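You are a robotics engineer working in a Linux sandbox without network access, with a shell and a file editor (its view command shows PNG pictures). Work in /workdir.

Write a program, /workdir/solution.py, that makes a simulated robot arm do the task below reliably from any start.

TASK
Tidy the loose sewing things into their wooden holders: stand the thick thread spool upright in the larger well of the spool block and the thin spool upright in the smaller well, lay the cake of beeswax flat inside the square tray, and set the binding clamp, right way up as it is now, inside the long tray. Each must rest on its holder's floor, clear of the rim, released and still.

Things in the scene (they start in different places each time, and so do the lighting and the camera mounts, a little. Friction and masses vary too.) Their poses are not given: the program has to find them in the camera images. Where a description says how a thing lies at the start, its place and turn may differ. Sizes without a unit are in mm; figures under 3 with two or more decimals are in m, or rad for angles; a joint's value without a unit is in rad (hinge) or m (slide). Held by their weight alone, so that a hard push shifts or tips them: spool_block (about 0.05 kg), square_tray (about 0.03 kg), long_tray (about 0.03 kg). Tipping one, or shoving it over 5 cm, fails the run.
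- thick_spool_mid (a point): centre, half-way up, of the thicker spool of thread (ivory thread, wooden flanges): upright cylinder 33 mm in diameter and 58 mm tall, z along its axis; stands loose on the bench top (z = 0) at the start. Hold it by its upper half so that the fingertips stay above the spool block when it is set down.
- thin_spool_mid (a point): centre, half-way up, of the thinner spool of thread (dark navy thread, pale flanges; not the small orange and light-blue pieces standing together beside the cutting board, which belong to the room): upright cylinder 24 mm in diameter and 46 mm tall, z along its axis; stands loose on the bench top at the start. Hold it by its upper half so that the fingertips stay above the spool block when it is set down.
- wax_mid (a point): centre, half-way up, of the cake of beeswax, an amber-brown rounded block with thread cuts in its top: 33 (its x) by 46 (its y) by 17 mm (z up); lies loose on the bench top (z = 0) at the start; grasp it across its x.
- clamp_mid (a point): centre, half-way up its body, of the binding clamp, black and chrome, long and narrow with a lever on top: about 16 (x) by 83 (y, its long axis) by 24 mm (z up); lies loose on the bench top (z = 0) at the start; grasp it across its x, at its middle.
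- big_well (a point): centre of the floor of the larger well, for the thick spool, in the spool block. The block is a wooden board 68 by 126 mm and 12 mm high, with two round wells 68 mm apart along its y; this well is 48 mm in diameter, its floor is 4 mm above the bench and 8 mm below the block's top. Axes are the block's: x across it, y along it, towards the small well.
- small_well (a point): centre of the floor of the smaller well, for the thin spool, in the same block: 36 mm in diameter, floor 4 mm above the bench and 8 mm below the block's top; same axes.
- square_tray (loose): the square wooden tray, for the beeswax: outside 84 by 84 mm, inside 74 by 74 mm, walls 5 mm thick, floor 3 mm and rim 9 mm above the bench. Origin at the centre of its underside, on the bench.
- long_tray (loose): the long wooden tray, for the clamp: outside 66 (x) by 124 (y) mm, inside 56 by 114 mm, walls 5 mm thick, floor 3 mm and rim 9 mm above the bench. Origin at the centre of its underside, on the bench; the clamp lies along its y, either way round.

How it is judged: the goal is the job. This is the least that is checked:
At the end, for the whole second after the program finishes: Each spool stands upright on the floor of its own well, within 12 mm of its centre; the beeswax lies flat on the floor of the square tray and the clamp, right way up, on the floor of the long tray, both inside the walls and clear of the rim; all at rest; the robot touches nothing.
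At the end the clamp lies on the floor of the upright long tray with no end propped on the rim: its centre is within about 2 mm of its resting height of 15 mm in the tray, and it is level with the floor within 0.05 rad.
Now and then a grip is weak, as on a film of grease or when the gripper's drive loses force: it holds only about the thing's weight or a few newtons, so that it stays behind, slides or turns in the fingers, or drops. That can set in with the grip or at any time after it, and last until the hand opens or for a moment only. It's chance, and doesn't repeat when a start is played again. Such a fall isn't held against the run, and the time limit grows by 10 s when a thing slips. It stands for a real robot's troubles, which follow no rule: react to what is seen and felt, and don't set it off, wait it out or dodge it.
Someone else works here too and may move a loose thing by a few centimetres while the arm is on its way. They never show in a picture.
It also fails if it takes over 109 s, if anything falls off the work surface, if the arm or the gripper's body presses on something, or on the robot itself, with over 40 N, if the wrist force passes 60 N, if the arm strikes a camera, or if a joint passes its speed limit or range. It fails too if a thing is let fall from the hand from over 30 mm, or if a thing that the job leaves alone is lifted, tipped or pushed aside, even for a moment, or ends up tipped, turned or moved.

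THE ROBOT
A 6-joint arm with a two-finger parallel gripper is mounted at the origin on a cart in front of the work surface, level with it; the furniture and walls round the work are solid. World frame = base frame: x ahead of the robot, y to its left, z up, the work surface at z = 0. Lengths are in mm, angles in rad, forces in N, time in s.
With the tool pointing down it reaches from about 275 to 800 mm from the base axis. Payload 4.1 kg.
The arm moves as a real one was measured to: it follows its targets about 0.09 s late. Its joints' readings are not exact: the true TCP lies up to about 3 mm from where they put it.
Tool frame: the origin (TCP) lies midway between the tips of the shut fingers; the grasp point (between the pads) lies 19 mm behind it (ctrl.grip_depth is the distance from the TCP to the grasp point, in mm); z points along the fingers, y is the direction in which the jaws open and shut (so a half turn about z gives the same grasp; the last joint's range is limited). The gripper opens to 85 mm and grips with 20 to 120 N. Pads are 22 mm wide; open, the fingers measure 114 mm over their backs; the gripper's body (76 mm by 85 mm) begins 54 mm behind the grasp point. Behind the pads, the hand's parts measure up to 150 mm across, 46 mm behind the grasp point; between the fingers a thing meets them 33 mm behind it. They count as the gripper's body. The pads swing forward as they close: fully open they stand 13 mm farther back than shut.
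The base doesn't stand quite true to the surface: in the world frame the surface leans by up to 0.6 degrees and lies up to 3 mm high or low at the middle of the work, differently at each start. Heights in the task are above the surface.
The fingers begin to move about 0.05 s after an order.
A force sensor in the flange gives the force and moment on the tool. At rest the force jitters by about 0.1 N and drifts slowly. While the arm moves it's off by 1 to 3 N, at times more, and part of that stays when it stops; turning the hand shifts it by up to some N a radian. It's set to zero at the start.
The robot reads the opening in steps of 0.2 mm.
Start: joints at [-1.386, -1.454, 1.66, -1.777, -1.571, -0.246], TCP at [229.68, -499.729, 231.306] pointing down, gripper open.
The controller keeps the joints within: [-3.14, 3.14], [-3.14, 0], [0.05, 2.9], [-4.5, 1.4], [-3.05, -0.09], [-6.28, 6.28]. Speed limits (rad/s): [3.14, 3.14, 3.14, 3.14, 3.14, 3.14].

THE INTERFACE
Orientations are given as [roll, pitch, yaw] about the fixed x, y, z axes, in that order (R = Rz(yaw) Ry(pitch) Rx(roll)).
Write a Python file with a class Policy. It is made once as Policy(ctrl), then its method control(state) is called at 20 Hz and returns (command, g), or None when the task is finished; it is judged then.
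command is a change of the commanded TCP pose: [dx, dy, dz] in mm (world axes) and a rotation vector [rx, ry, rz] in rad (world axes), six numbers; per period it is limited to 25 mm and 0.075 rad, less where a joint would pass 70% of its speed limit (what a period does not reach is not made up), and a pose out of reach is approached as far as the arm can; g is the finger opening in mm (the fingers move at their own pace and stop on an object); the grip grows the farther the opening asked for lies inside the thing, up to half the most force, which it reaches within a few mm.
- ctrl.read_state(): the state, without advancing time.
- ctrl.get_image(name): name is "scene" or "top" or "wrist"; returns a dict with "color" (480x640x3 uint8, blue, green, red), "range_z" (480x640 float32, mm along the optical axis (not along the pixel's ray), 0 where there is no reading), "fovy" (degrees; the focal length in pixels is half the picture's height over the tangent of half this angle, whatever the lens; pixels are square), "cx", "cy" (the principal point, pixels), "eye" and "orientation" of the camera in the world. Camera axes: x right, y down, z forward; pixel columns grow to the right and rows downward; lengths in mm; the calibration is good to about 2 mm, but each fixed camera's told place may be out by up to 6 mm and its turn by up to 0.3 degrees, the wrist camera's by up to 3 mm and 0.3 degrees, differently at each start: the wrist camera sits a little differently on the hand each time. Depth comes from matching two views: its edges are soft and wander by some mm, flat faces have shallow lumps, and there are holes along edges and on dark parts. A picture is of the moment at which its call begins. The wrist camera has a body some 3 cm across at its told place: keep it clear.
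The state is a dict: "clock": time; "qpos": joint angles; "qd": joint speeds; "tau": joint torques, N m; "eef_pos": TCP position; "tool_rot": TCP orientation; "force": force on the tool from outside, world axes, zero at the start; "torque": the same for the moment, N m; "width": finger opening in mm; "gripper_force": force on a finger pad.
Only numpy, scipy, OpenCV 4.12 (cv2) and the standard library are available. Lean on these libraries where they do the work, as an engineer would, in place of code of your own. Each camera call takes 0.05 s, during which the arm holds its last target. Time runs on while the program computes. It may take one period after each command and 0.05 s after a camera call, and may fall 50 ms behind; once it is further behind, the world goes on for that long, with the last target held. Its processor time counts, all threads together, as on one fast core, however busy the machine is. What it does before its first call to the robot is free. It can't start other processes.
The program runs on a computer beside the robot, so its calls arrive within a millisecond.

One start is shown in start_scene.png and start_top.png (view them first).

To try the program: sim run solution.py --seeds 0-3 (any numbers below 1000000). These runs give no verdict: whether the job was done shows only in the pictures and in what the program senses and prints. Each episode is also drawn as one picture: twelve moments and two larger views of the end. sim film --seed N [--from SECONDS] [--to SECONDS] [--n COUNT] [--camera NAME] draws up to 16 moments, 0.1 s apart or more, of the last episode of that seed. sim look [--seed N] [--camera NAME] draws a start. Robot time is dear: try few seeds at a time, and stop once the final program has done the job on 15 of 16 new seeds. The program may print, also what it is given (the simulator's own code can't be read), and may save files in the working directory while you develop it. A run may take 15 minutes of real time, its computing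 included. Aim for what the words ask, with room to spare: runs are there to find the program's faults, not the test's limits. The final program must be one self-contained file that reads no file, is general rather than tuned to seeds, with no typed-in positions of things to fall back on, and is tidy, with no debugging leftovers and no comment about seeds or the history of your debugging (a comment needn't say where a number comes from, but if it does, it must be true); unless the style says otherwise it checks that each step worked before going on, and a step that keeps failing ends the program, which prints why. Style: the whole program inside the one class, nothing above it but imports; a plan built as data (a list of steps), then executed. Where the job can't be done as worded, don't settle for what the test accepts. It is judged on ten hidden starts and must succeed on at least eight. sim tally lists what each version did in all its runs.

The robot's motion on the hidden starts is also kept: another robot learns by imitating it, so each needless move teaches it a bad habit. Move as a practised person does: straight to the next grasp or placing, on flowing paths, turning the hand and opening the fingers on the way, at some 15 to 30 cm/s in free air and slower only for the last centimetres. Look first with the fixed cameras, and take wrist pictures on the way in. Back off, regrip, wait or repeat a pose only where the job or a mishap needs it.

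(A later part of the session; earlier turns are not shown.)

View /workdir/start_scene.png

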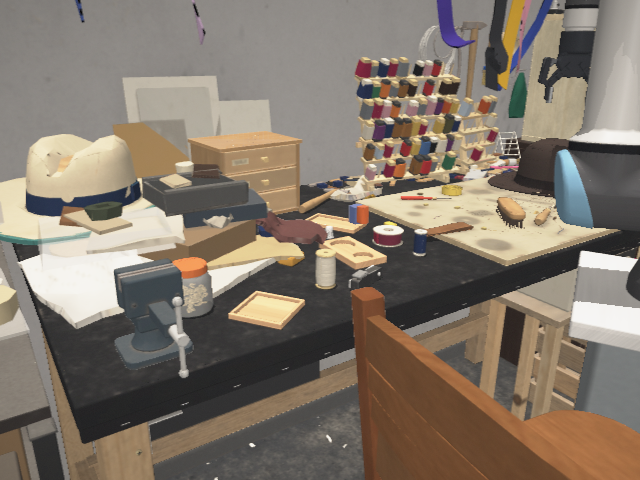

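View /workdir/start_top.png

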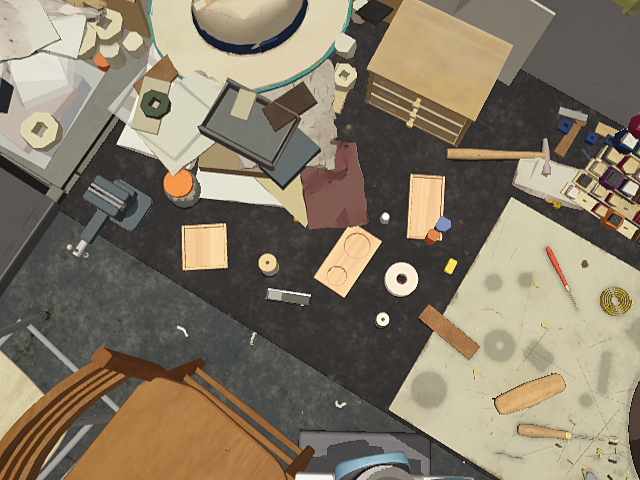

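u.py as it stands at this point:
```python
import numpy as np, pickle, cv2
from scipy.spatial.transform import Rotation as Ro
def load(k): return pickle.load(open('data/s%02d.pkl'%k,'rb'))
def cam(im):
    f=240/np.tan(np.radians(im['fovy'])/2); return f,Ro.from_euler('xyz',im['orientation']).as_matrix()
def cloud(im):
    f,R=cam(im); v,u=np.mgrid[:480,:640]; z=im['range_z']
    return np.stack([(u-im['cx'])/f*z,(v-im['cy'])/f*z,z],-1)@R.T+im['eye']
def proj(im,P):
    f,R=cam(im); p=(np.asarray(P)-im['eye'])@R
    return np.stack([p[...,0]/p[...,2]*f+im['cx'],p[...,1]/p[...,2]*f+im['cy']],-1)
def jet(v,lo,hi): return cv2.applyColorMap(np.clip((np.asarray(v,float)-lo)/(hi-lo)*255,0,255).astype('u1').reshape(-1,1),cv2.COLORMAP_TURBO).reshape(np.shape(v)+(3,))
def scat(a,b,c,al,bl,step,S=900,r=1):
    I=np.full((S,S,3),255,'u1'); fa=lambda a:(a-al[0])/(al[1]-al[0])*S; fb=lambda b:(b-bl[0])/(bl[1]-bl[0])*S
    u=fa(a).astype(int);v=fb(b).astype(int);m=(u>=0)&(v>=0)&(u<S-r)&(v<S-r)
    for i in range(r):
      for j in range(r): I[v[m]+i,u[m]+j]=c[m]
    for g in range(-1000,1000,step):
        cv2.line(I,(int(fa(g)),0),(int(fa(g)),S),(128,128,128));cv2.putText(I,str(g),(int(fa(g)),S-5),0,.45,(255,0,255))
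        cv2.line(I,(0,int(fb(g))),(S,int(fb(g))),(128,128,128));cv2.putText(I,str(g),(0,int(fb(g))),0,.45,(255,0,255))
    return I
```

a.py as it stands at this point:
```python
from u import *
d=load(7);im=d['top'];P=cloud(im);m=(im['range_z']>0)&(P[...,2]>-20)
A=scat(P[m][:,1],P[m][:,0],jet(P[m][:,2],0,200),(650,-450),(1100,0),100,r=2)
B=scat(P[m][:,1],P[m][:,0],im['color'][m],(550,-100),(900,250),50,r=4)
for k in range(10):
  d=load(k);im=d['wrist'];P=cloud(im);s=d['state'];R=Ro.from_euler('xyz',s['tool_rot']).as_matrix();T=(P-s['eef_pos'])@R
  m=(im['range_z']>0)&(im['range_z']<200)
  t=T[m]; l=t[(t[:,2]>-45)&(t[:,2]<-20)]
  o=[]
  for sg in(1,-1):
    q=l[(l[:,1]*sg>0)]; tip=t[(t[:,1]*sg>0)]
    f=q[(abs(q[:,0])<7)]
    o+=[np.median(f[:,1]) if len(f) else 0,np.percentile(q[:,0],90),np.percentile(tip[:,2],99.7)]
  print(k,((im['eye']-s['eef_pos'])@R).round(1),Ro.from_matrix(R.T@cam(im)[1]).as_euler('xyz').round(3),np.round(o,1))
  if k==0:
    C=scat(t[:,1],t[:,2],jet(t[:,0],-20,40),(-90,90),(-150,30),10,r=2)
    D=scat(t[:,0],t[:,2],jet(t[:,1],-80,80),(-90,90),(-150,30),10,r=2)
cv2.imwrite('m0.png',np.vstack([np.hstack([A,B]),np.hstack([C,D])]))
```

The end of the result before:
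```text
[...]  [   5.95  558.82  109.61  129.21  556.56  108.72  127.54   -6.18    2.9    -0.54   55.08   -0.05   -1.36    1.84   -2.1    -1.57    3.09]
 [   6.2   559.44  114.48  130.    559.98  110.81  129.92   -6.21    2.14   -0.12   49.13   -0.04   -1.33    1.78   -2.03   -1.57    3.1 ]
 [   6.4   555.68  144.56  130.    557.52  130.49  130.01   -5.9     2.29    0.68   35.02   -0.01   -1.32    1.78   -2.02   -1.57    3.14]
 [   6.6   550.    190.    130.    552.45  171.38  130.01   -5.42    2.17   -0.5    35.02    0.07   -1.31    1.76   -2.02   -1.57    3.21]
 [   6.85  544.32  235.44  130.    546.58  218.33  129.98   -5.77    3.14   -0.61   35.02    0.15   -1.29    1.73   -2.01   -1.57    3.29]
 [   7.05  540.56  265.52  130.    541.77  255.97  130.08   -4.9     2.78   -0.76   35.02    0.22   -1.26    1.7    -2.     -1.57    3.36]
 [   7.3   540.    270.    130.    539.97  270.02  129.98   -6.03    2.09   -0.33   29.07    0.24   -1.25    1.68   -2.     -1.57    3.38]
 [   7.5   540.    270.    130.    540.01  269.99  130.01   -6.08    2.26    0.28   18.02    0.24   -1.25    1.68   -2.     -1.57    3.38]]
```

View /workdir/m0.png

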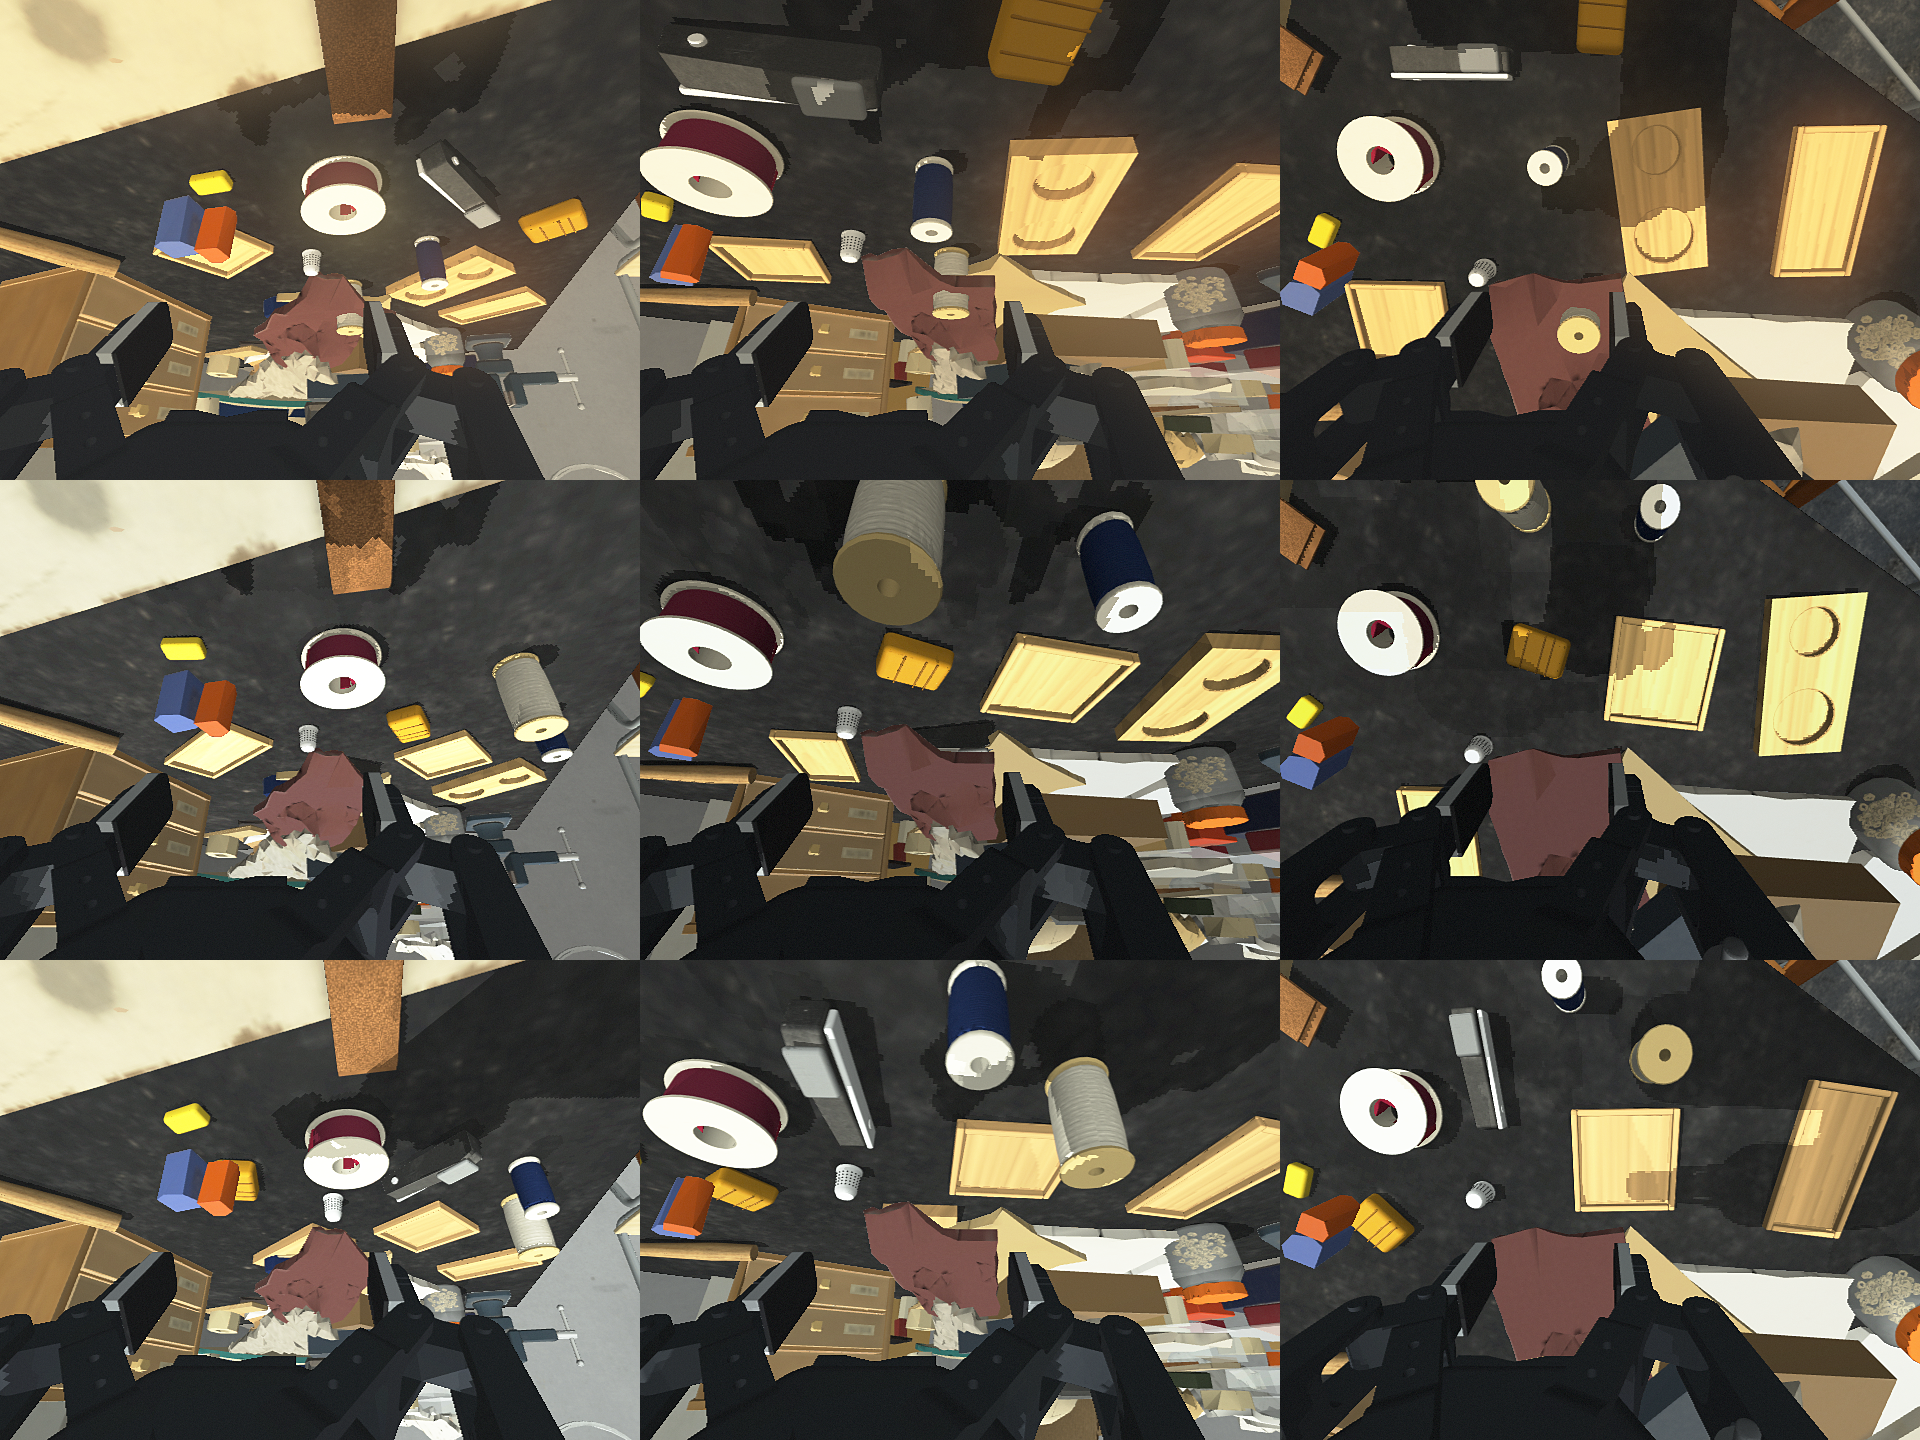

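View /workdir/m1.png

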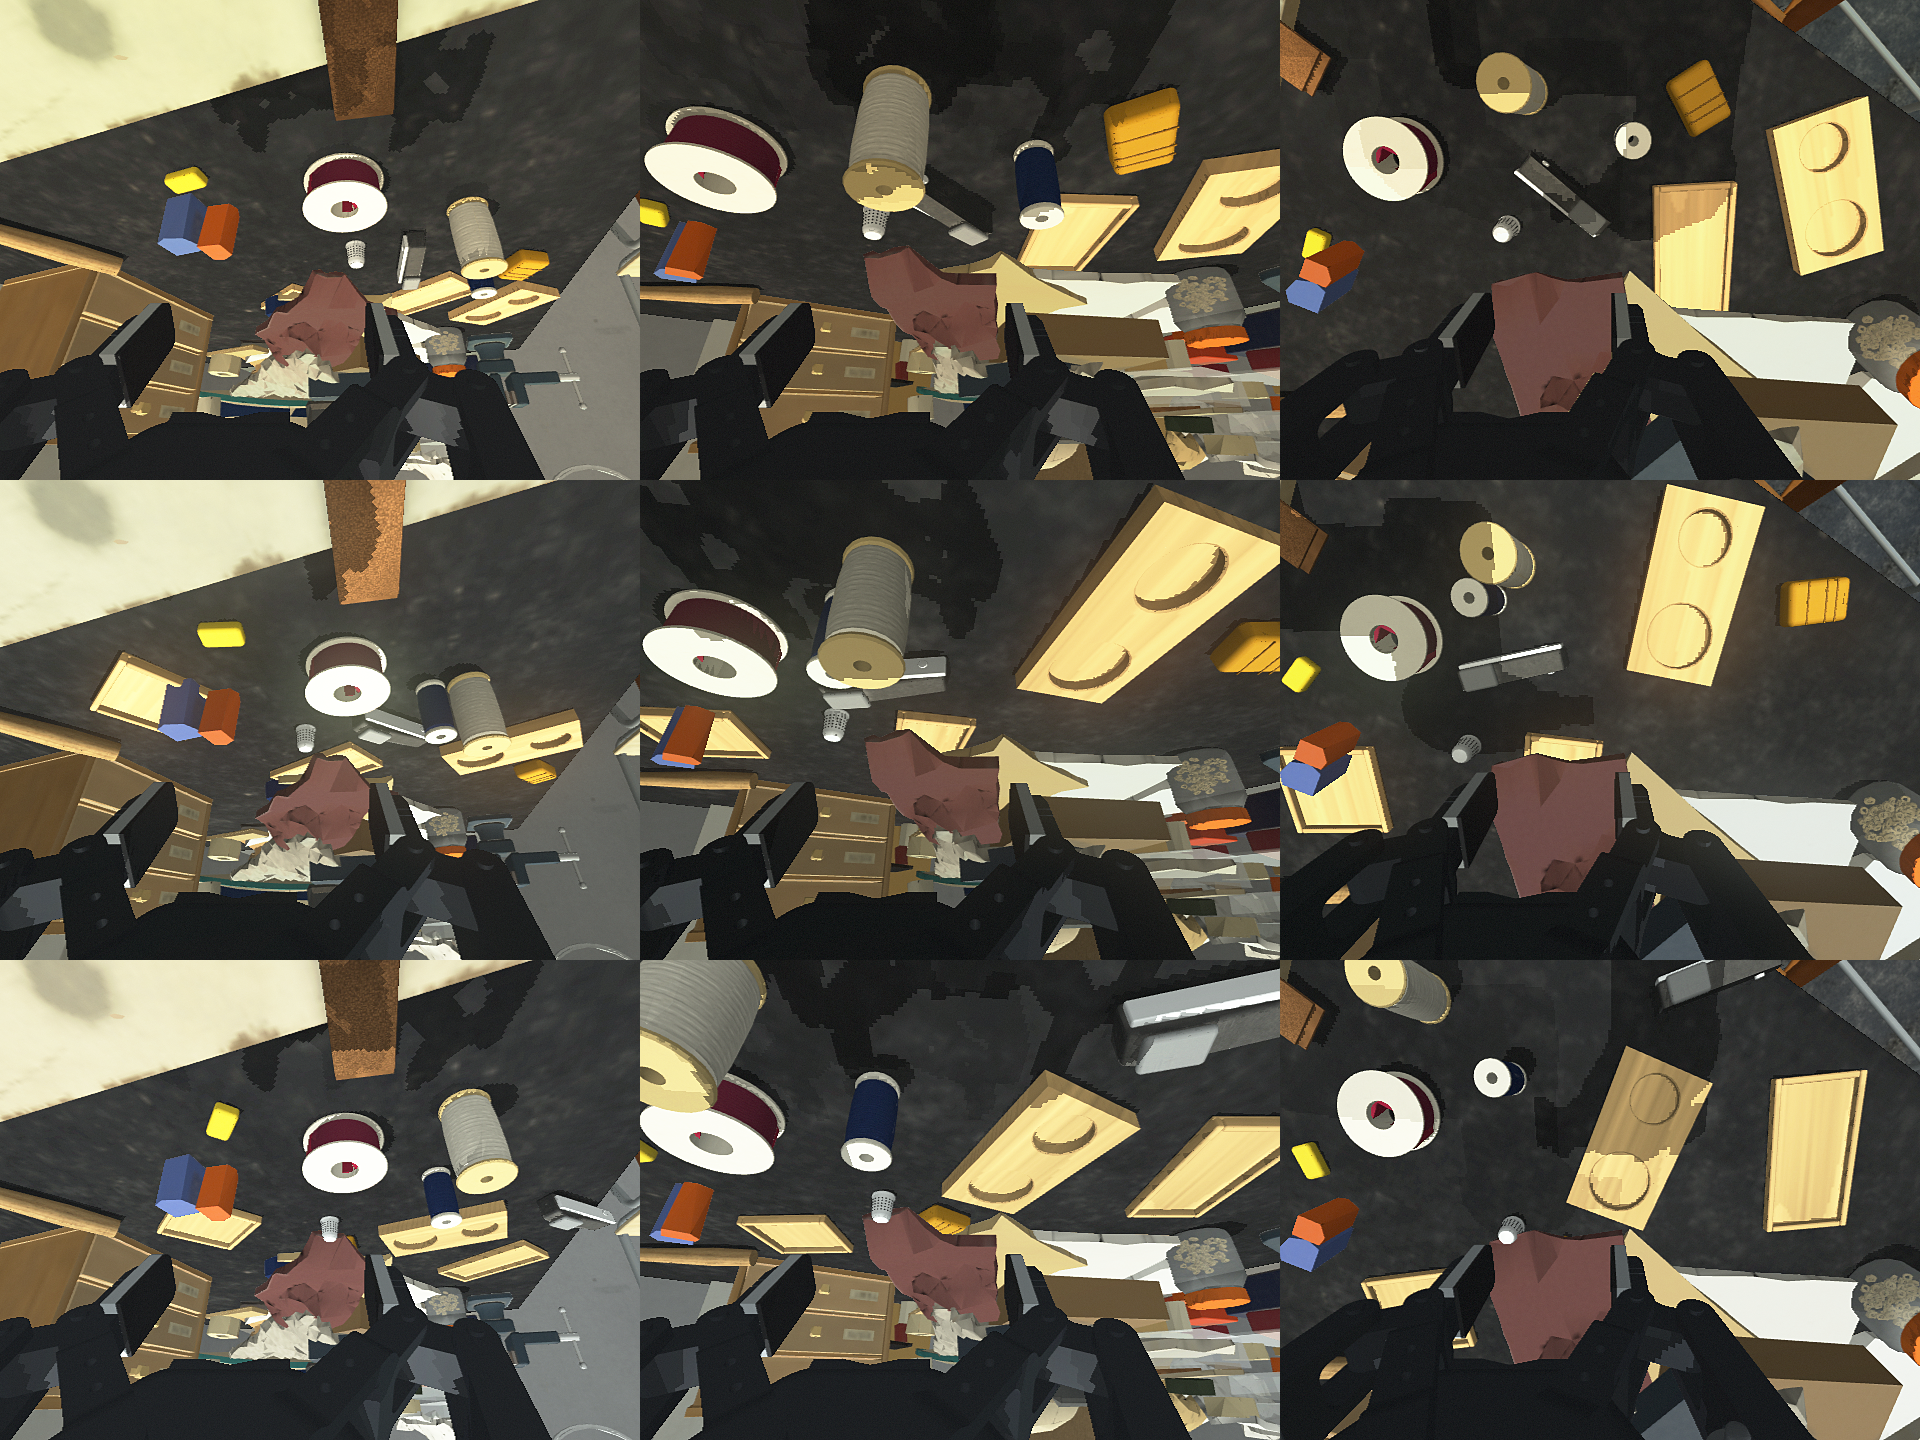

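```bash
cd /workdir; cat > a.py <<'E'
from u import *
np.set_printoptions(suppress=True,linewidth=200,precision=2)
def plane(im):
    P=cloud(im);h=cv2.cvtColor(im['color'],cv2.COLOR_BGR2HSV)
    m=(im['range_z']>0)&(abs(P[...,2])<12)&(h[...,2]<100)&(P[...,0]>300)&(P[...,0]<750)&(abs(P[...,1]-150)<350)
    q=P[m];A=np.c_[q[:,:2]-[550,130],np.ones(len(q))];k=np.ones(len(q),bool)
    for i in range(4):
        c=np.linalg.lstsq(A[k],q[k,2],rcond=None)[0];r=q[:,2]-A@c;k=abs(r)<2.5*r[k].std()
    P[...,2]-=(P[...,:2]-[550,130])@c[:2]+c[2]
    return c,r[k].std(),P
T=[]
for k in range(10,16):
    d=load(k)
    print(k,[ (np.round(plane(im)[0]*[1000,1000,1],1).tolist(),round(float(plane(im)[1]),2)) for im in [d['top']]+d['w']])
    im=d['w'][5];s=im['state'];R=Ro.from_euler('xyz',s['tool_rot']).as_matrix();print('  eye',(im['eye']-s['eef_pos'])@R)
for k,i in((11,3),(12,1),(12,4),(13,1)):
    im=load(k)['w'][i];P=plane(im)[2];m=(im['range_z']>0)&(P[...,2]<65);o=np.argsort(P[m][:,2])
    T.append(scat(P[m][o,1],P[m][o,0],jet(P[m][o,2],-3,45),(250,-50),(740,440),50,r=2))
cv2.imwrite('m0.png',np.vstack([np.hstack(T[:2]),np.hstack(T[2:])]))
T=[]
for k,i in((10,3),(11,3),(12,1),(13,4)):
    h=cv2.cvtColor(load(k)['w'][i]['color'],cv2.COLOR_BGR2HSV)
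    T.append(np.hstack([jet(h[...,0],0,40),jet(h[...,1],0,255),jet(h[...,2],0,255)])[:360])
T.append(np.repeat(jet(np.arange(1920)%640,0,640)[None],20,0))
cv2.imwrite('m1.png',np.vstack(T))
E
python3 a.py
```

View /workdir/m0.png

View /workdir/m1.png

```text
10 [([-6.9, 2.5, -2.4], 2.94), ([-0.6, -3.5, 1.7], 0.51), ([-0.6, -4.1, 1.6], 0.51), ([-2.2, -5.1, 1.5], 0.52), ([-4.5, -5.7, 1.7], 0.51), ([-5.1, 0.1, 0.6], 0.67), ([-5.1, 0.3, 0.6], 0.67), ([-5.3, 0.5, 0.6], 0.66), ([-5.3, 0.5, 0.6], 0.66)]
  eye [  79.14   23.14 -141.51]
11 [([5.5, 11.6, -0.4], 2.98), ([13.1, 3.0, -1.4], 0.53), ([12.5, 2.2, -1.5], 0.53), ([10.2, 1.9, -1.3], 0.53), ([7.3, 2.2, -1.0], 0.52), ([6.6, 7.9, -0.1], 0.67), ([6.4, 8.2, -0.1], 0.67), ([6.2, 8.3, -0.1], 0.66), ([6.2, 8.4, -0.0], 0.66)]
  eye [  79.15   23.16 -141.52]
12 [([-9.8, -2.9, 0.5], 3.04), ([-3.7, -5.0, -2.5], 0.52), ([-4.3, -5.2, -2.5], 0.52), ([-5.5, -4.8, -2.5], 0.53), ([-6.8, -4.0, -2.5], 0.51), ([-7.1, -1.7, -1.2], 0.67), ([-7.3, -1.6, -1.1], 0.67), ([-7.5, -1.5, -1.2], 0.67), ([-7.4, -1.4, -1.2], 0.66)]
  eye [  79.13   23.14 -141.53]
13 [([0.3, -1.4, -4.4], 3.05), ([1.6, 0.3, -0.7], 0.51), ([1.9, -0.0, -0.5], 0.51), ([0.9, -0.2, -0.5], 0.52), ([-0.4, 0.1, -0.5], 0.52), ([-0.6, 6.9, -2.1], 0.67), ([-0.6, 7.1, -2.3], 0.67), ([-0.8, 7.3, -2.8], 0.66), ([-0.8, 7.3, -2.8], 0.67)]
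  eye [  79.14   23.14 -141.52]
14 [([7.5, -6.5, 4.1], 2.87), ([10.9, -8.5, 2.6], 0.51), ([11.2, -8.8, 2.6], 0.51), ([10.3, -8.8, 2.5], 0.52), ([9.2, -8.9, 2.5], 0.5), ([9.0, -5.4, 1.3], 0.66), ([8.9, -5.1, 1.3], 0.66), ([8.6, -5.0, 1.1], 0.66), ([8.7, -4.9, 1.1], 0.66)]
  eye [  79.14   23.14 -141.51]
15 [([5.5, 2.6, 1.6], 2.99), ([7.2, -4.2, 0.7], 0.51), ([7.0, -4.1, 1.1], 0.52), ([5.3, -3.3, 1.3], 0.52), ([3.3, -1.6, 1.6], 0.5), ([3.1, 4.4, 2.1], 0.67), ([3.0, 4.7, 1.9], 0.66), ([2.7, 4.9, 1.5], 0.66), ([2.8, 5.0, 1.5], 0.66)]
  eye [  79.13   23.13 -141.5 ]
```

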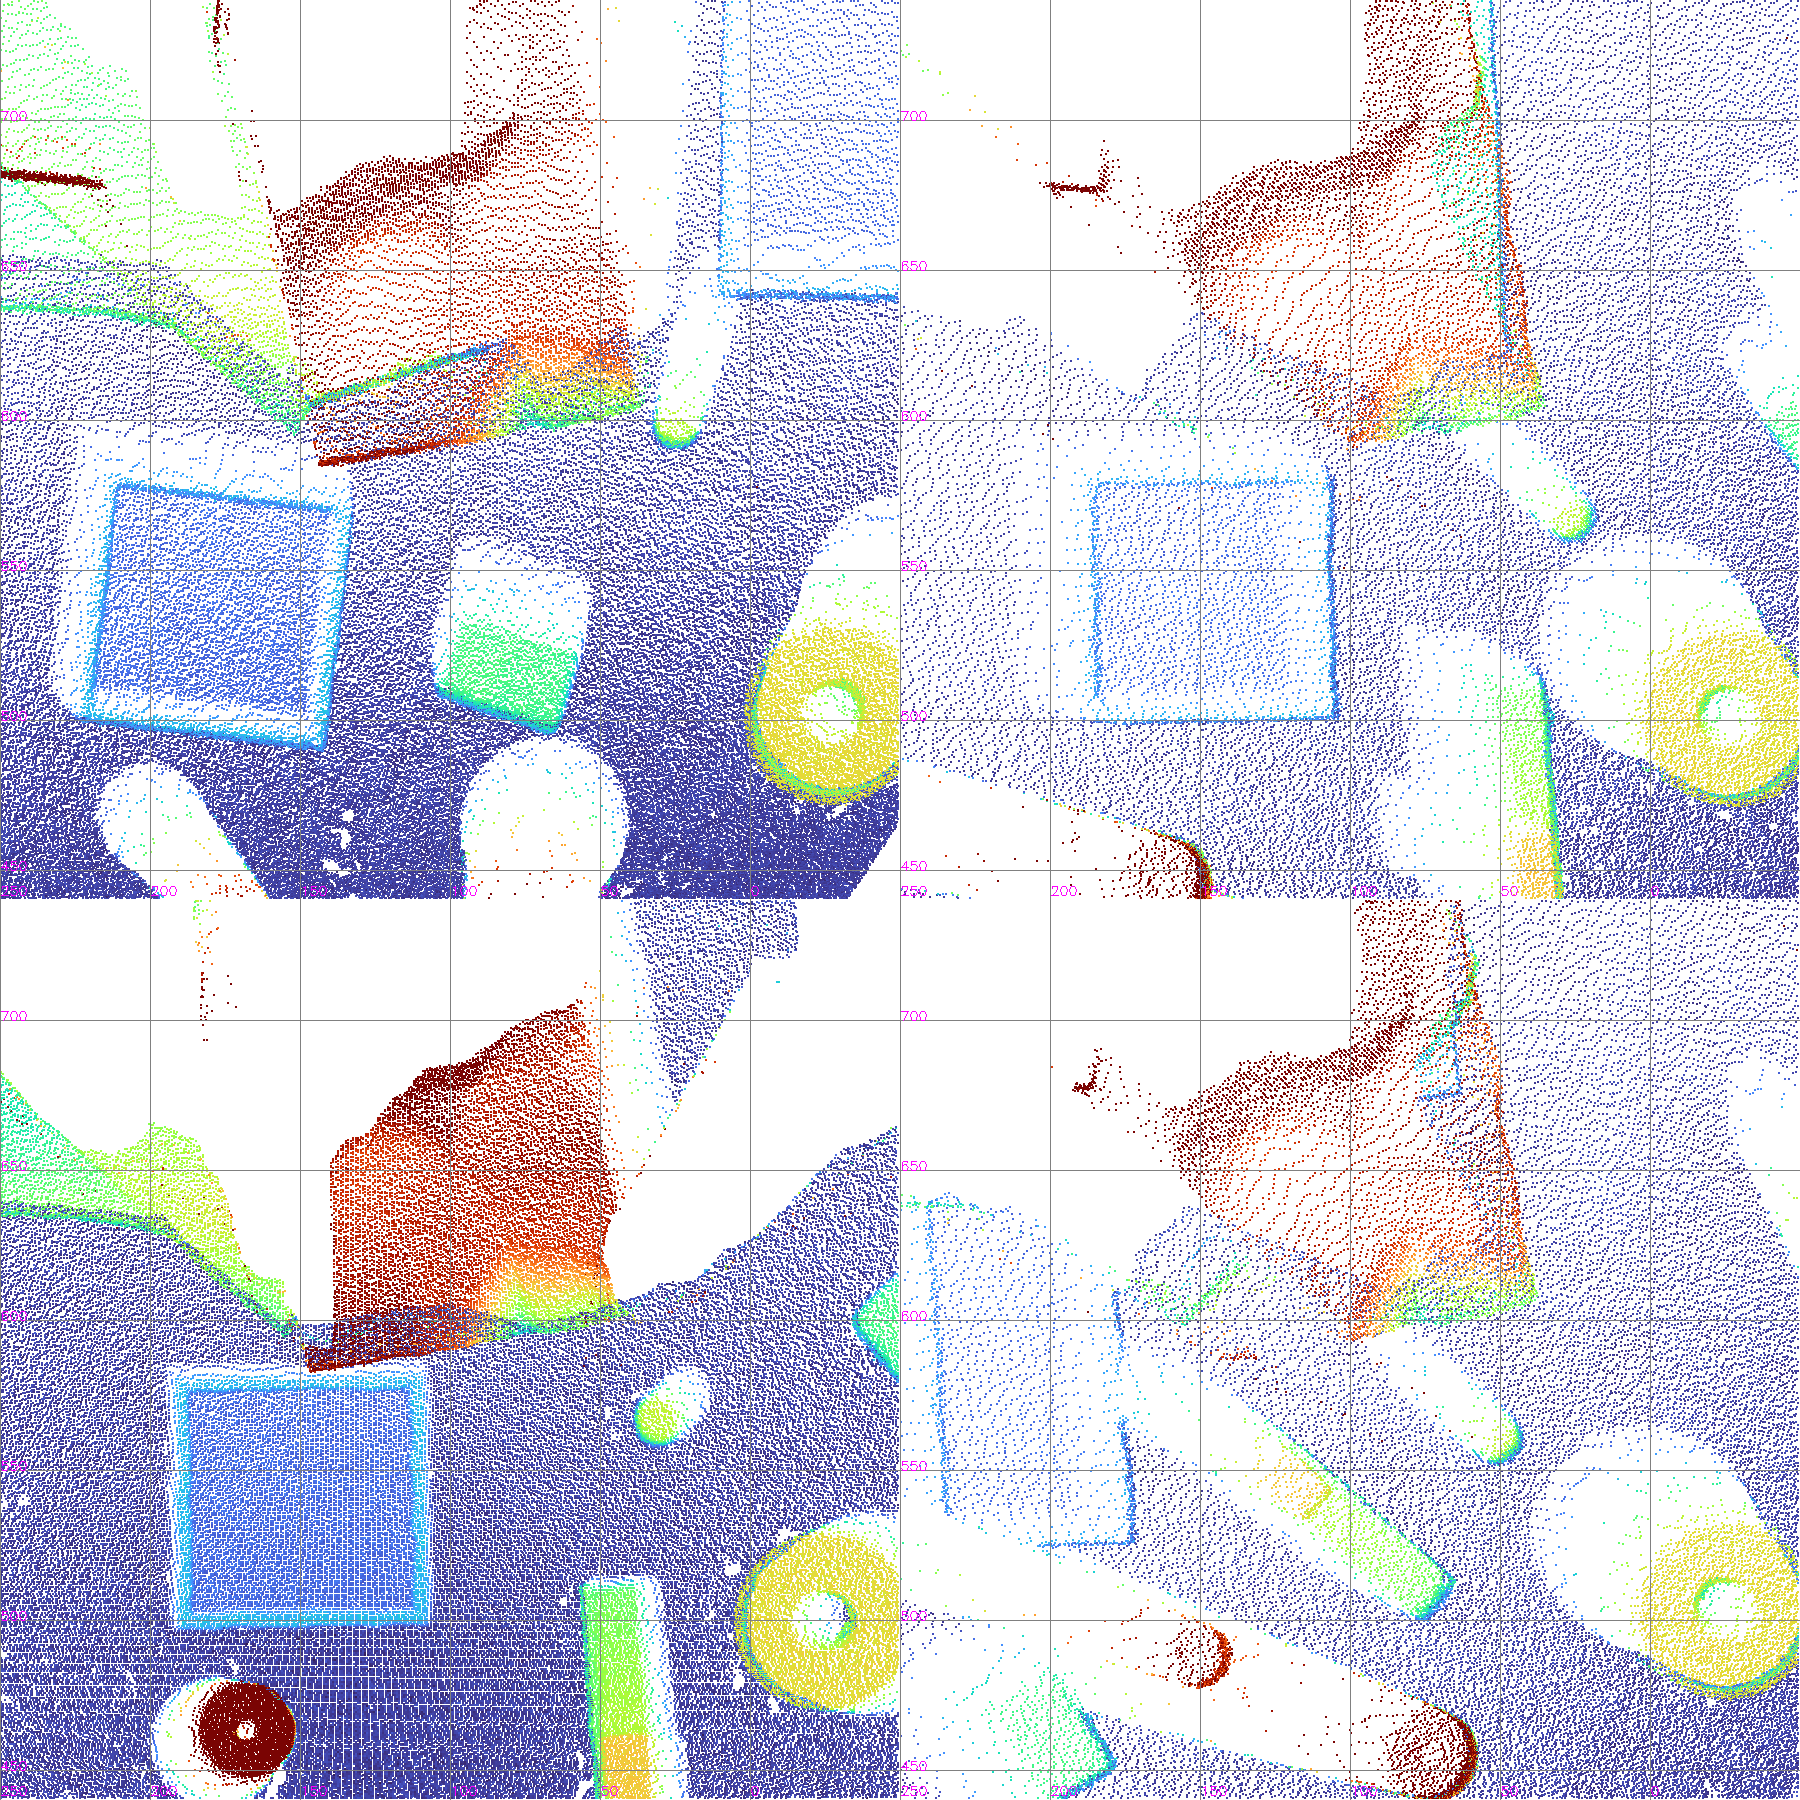

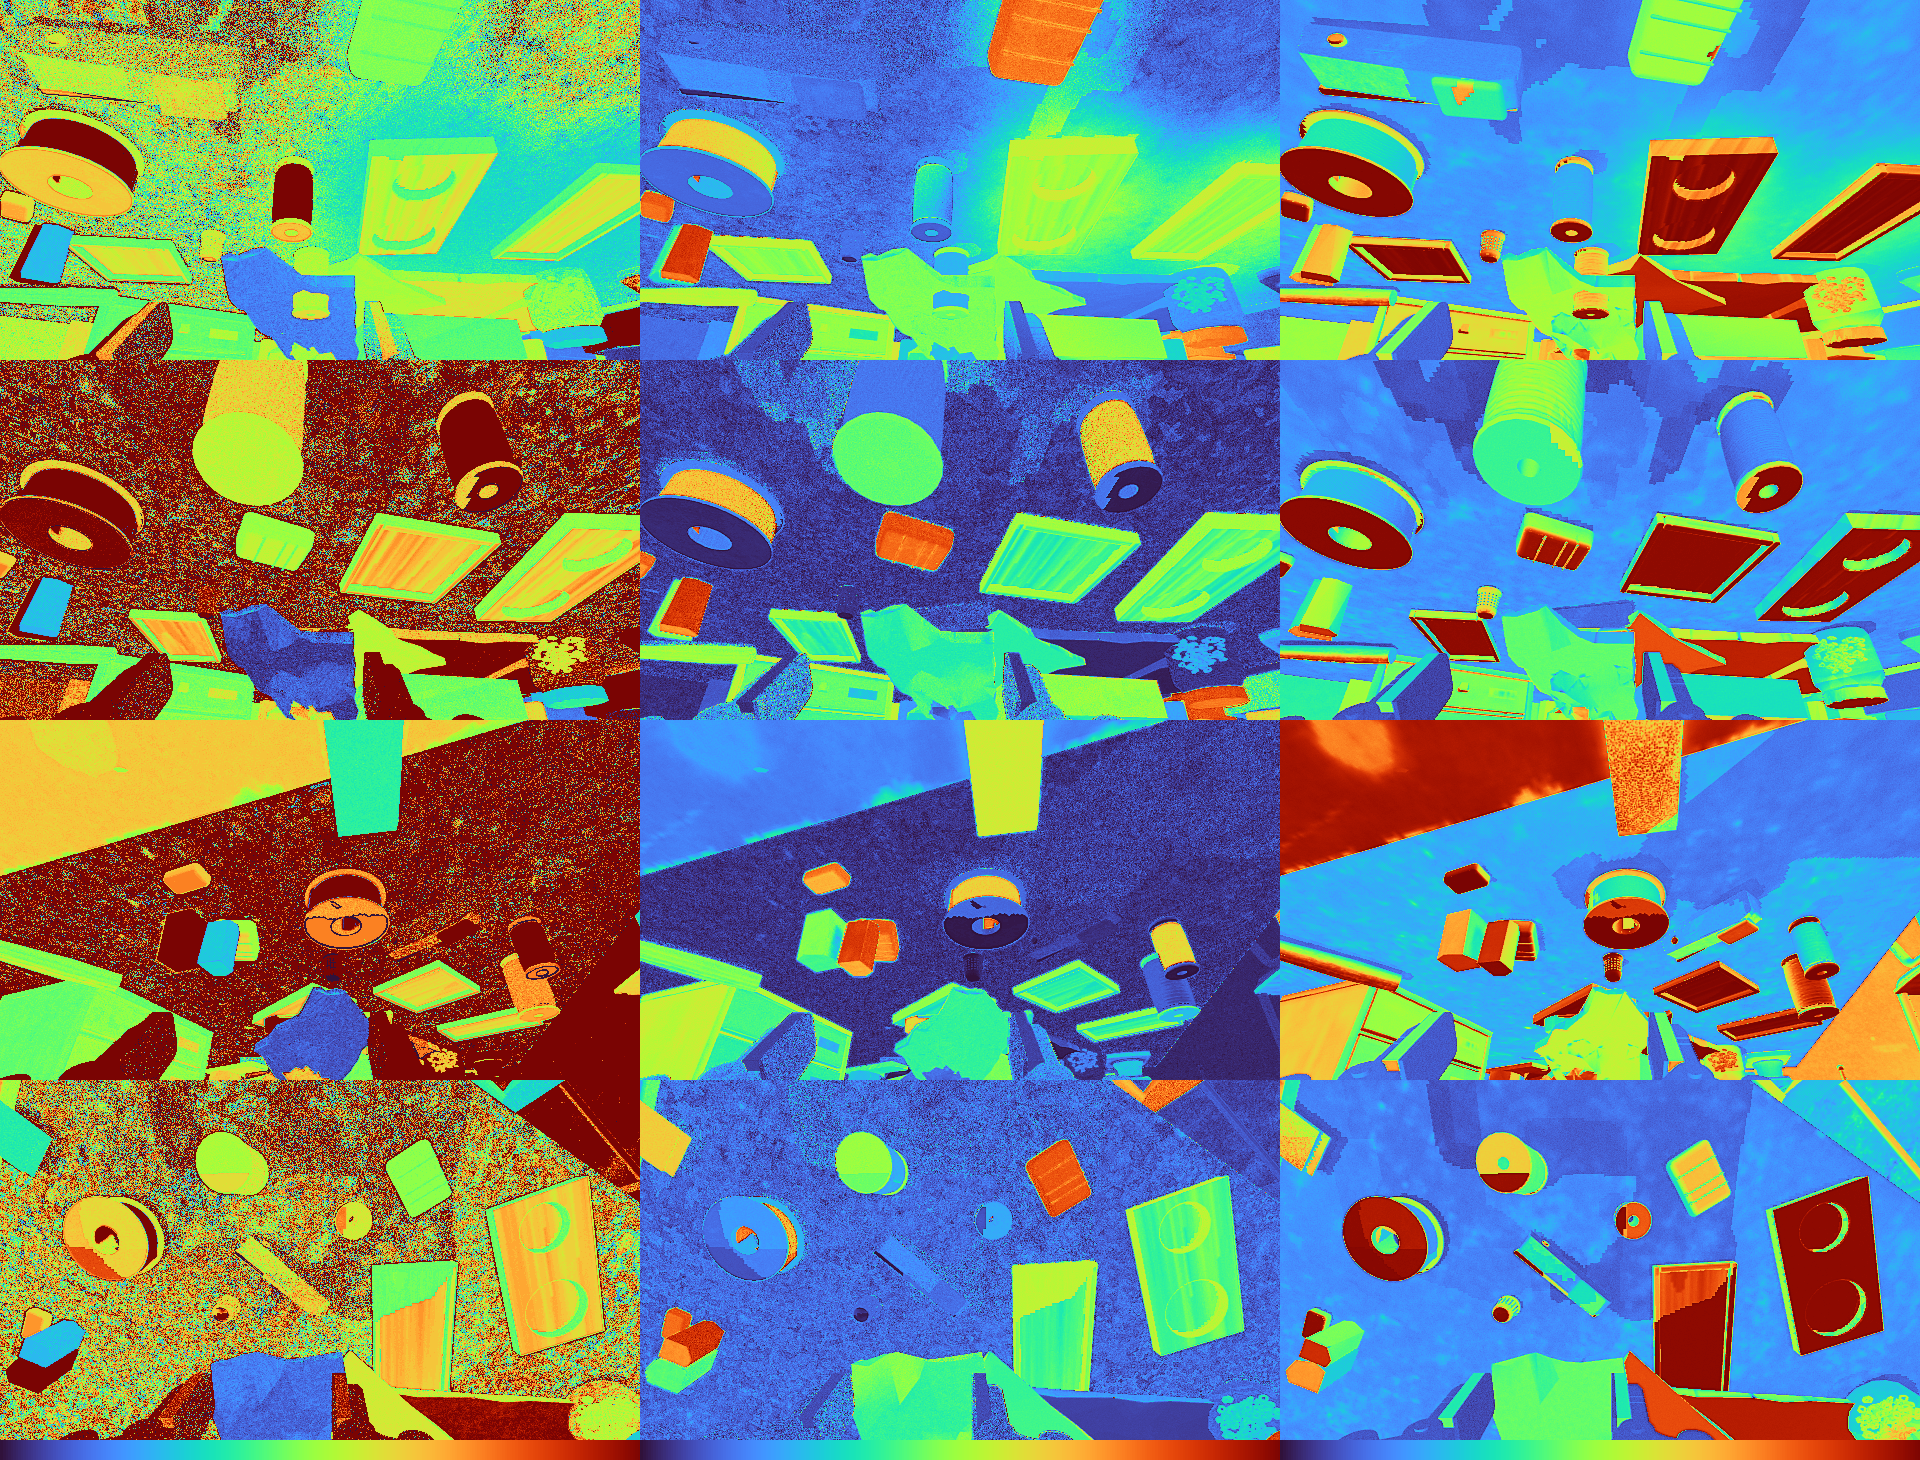

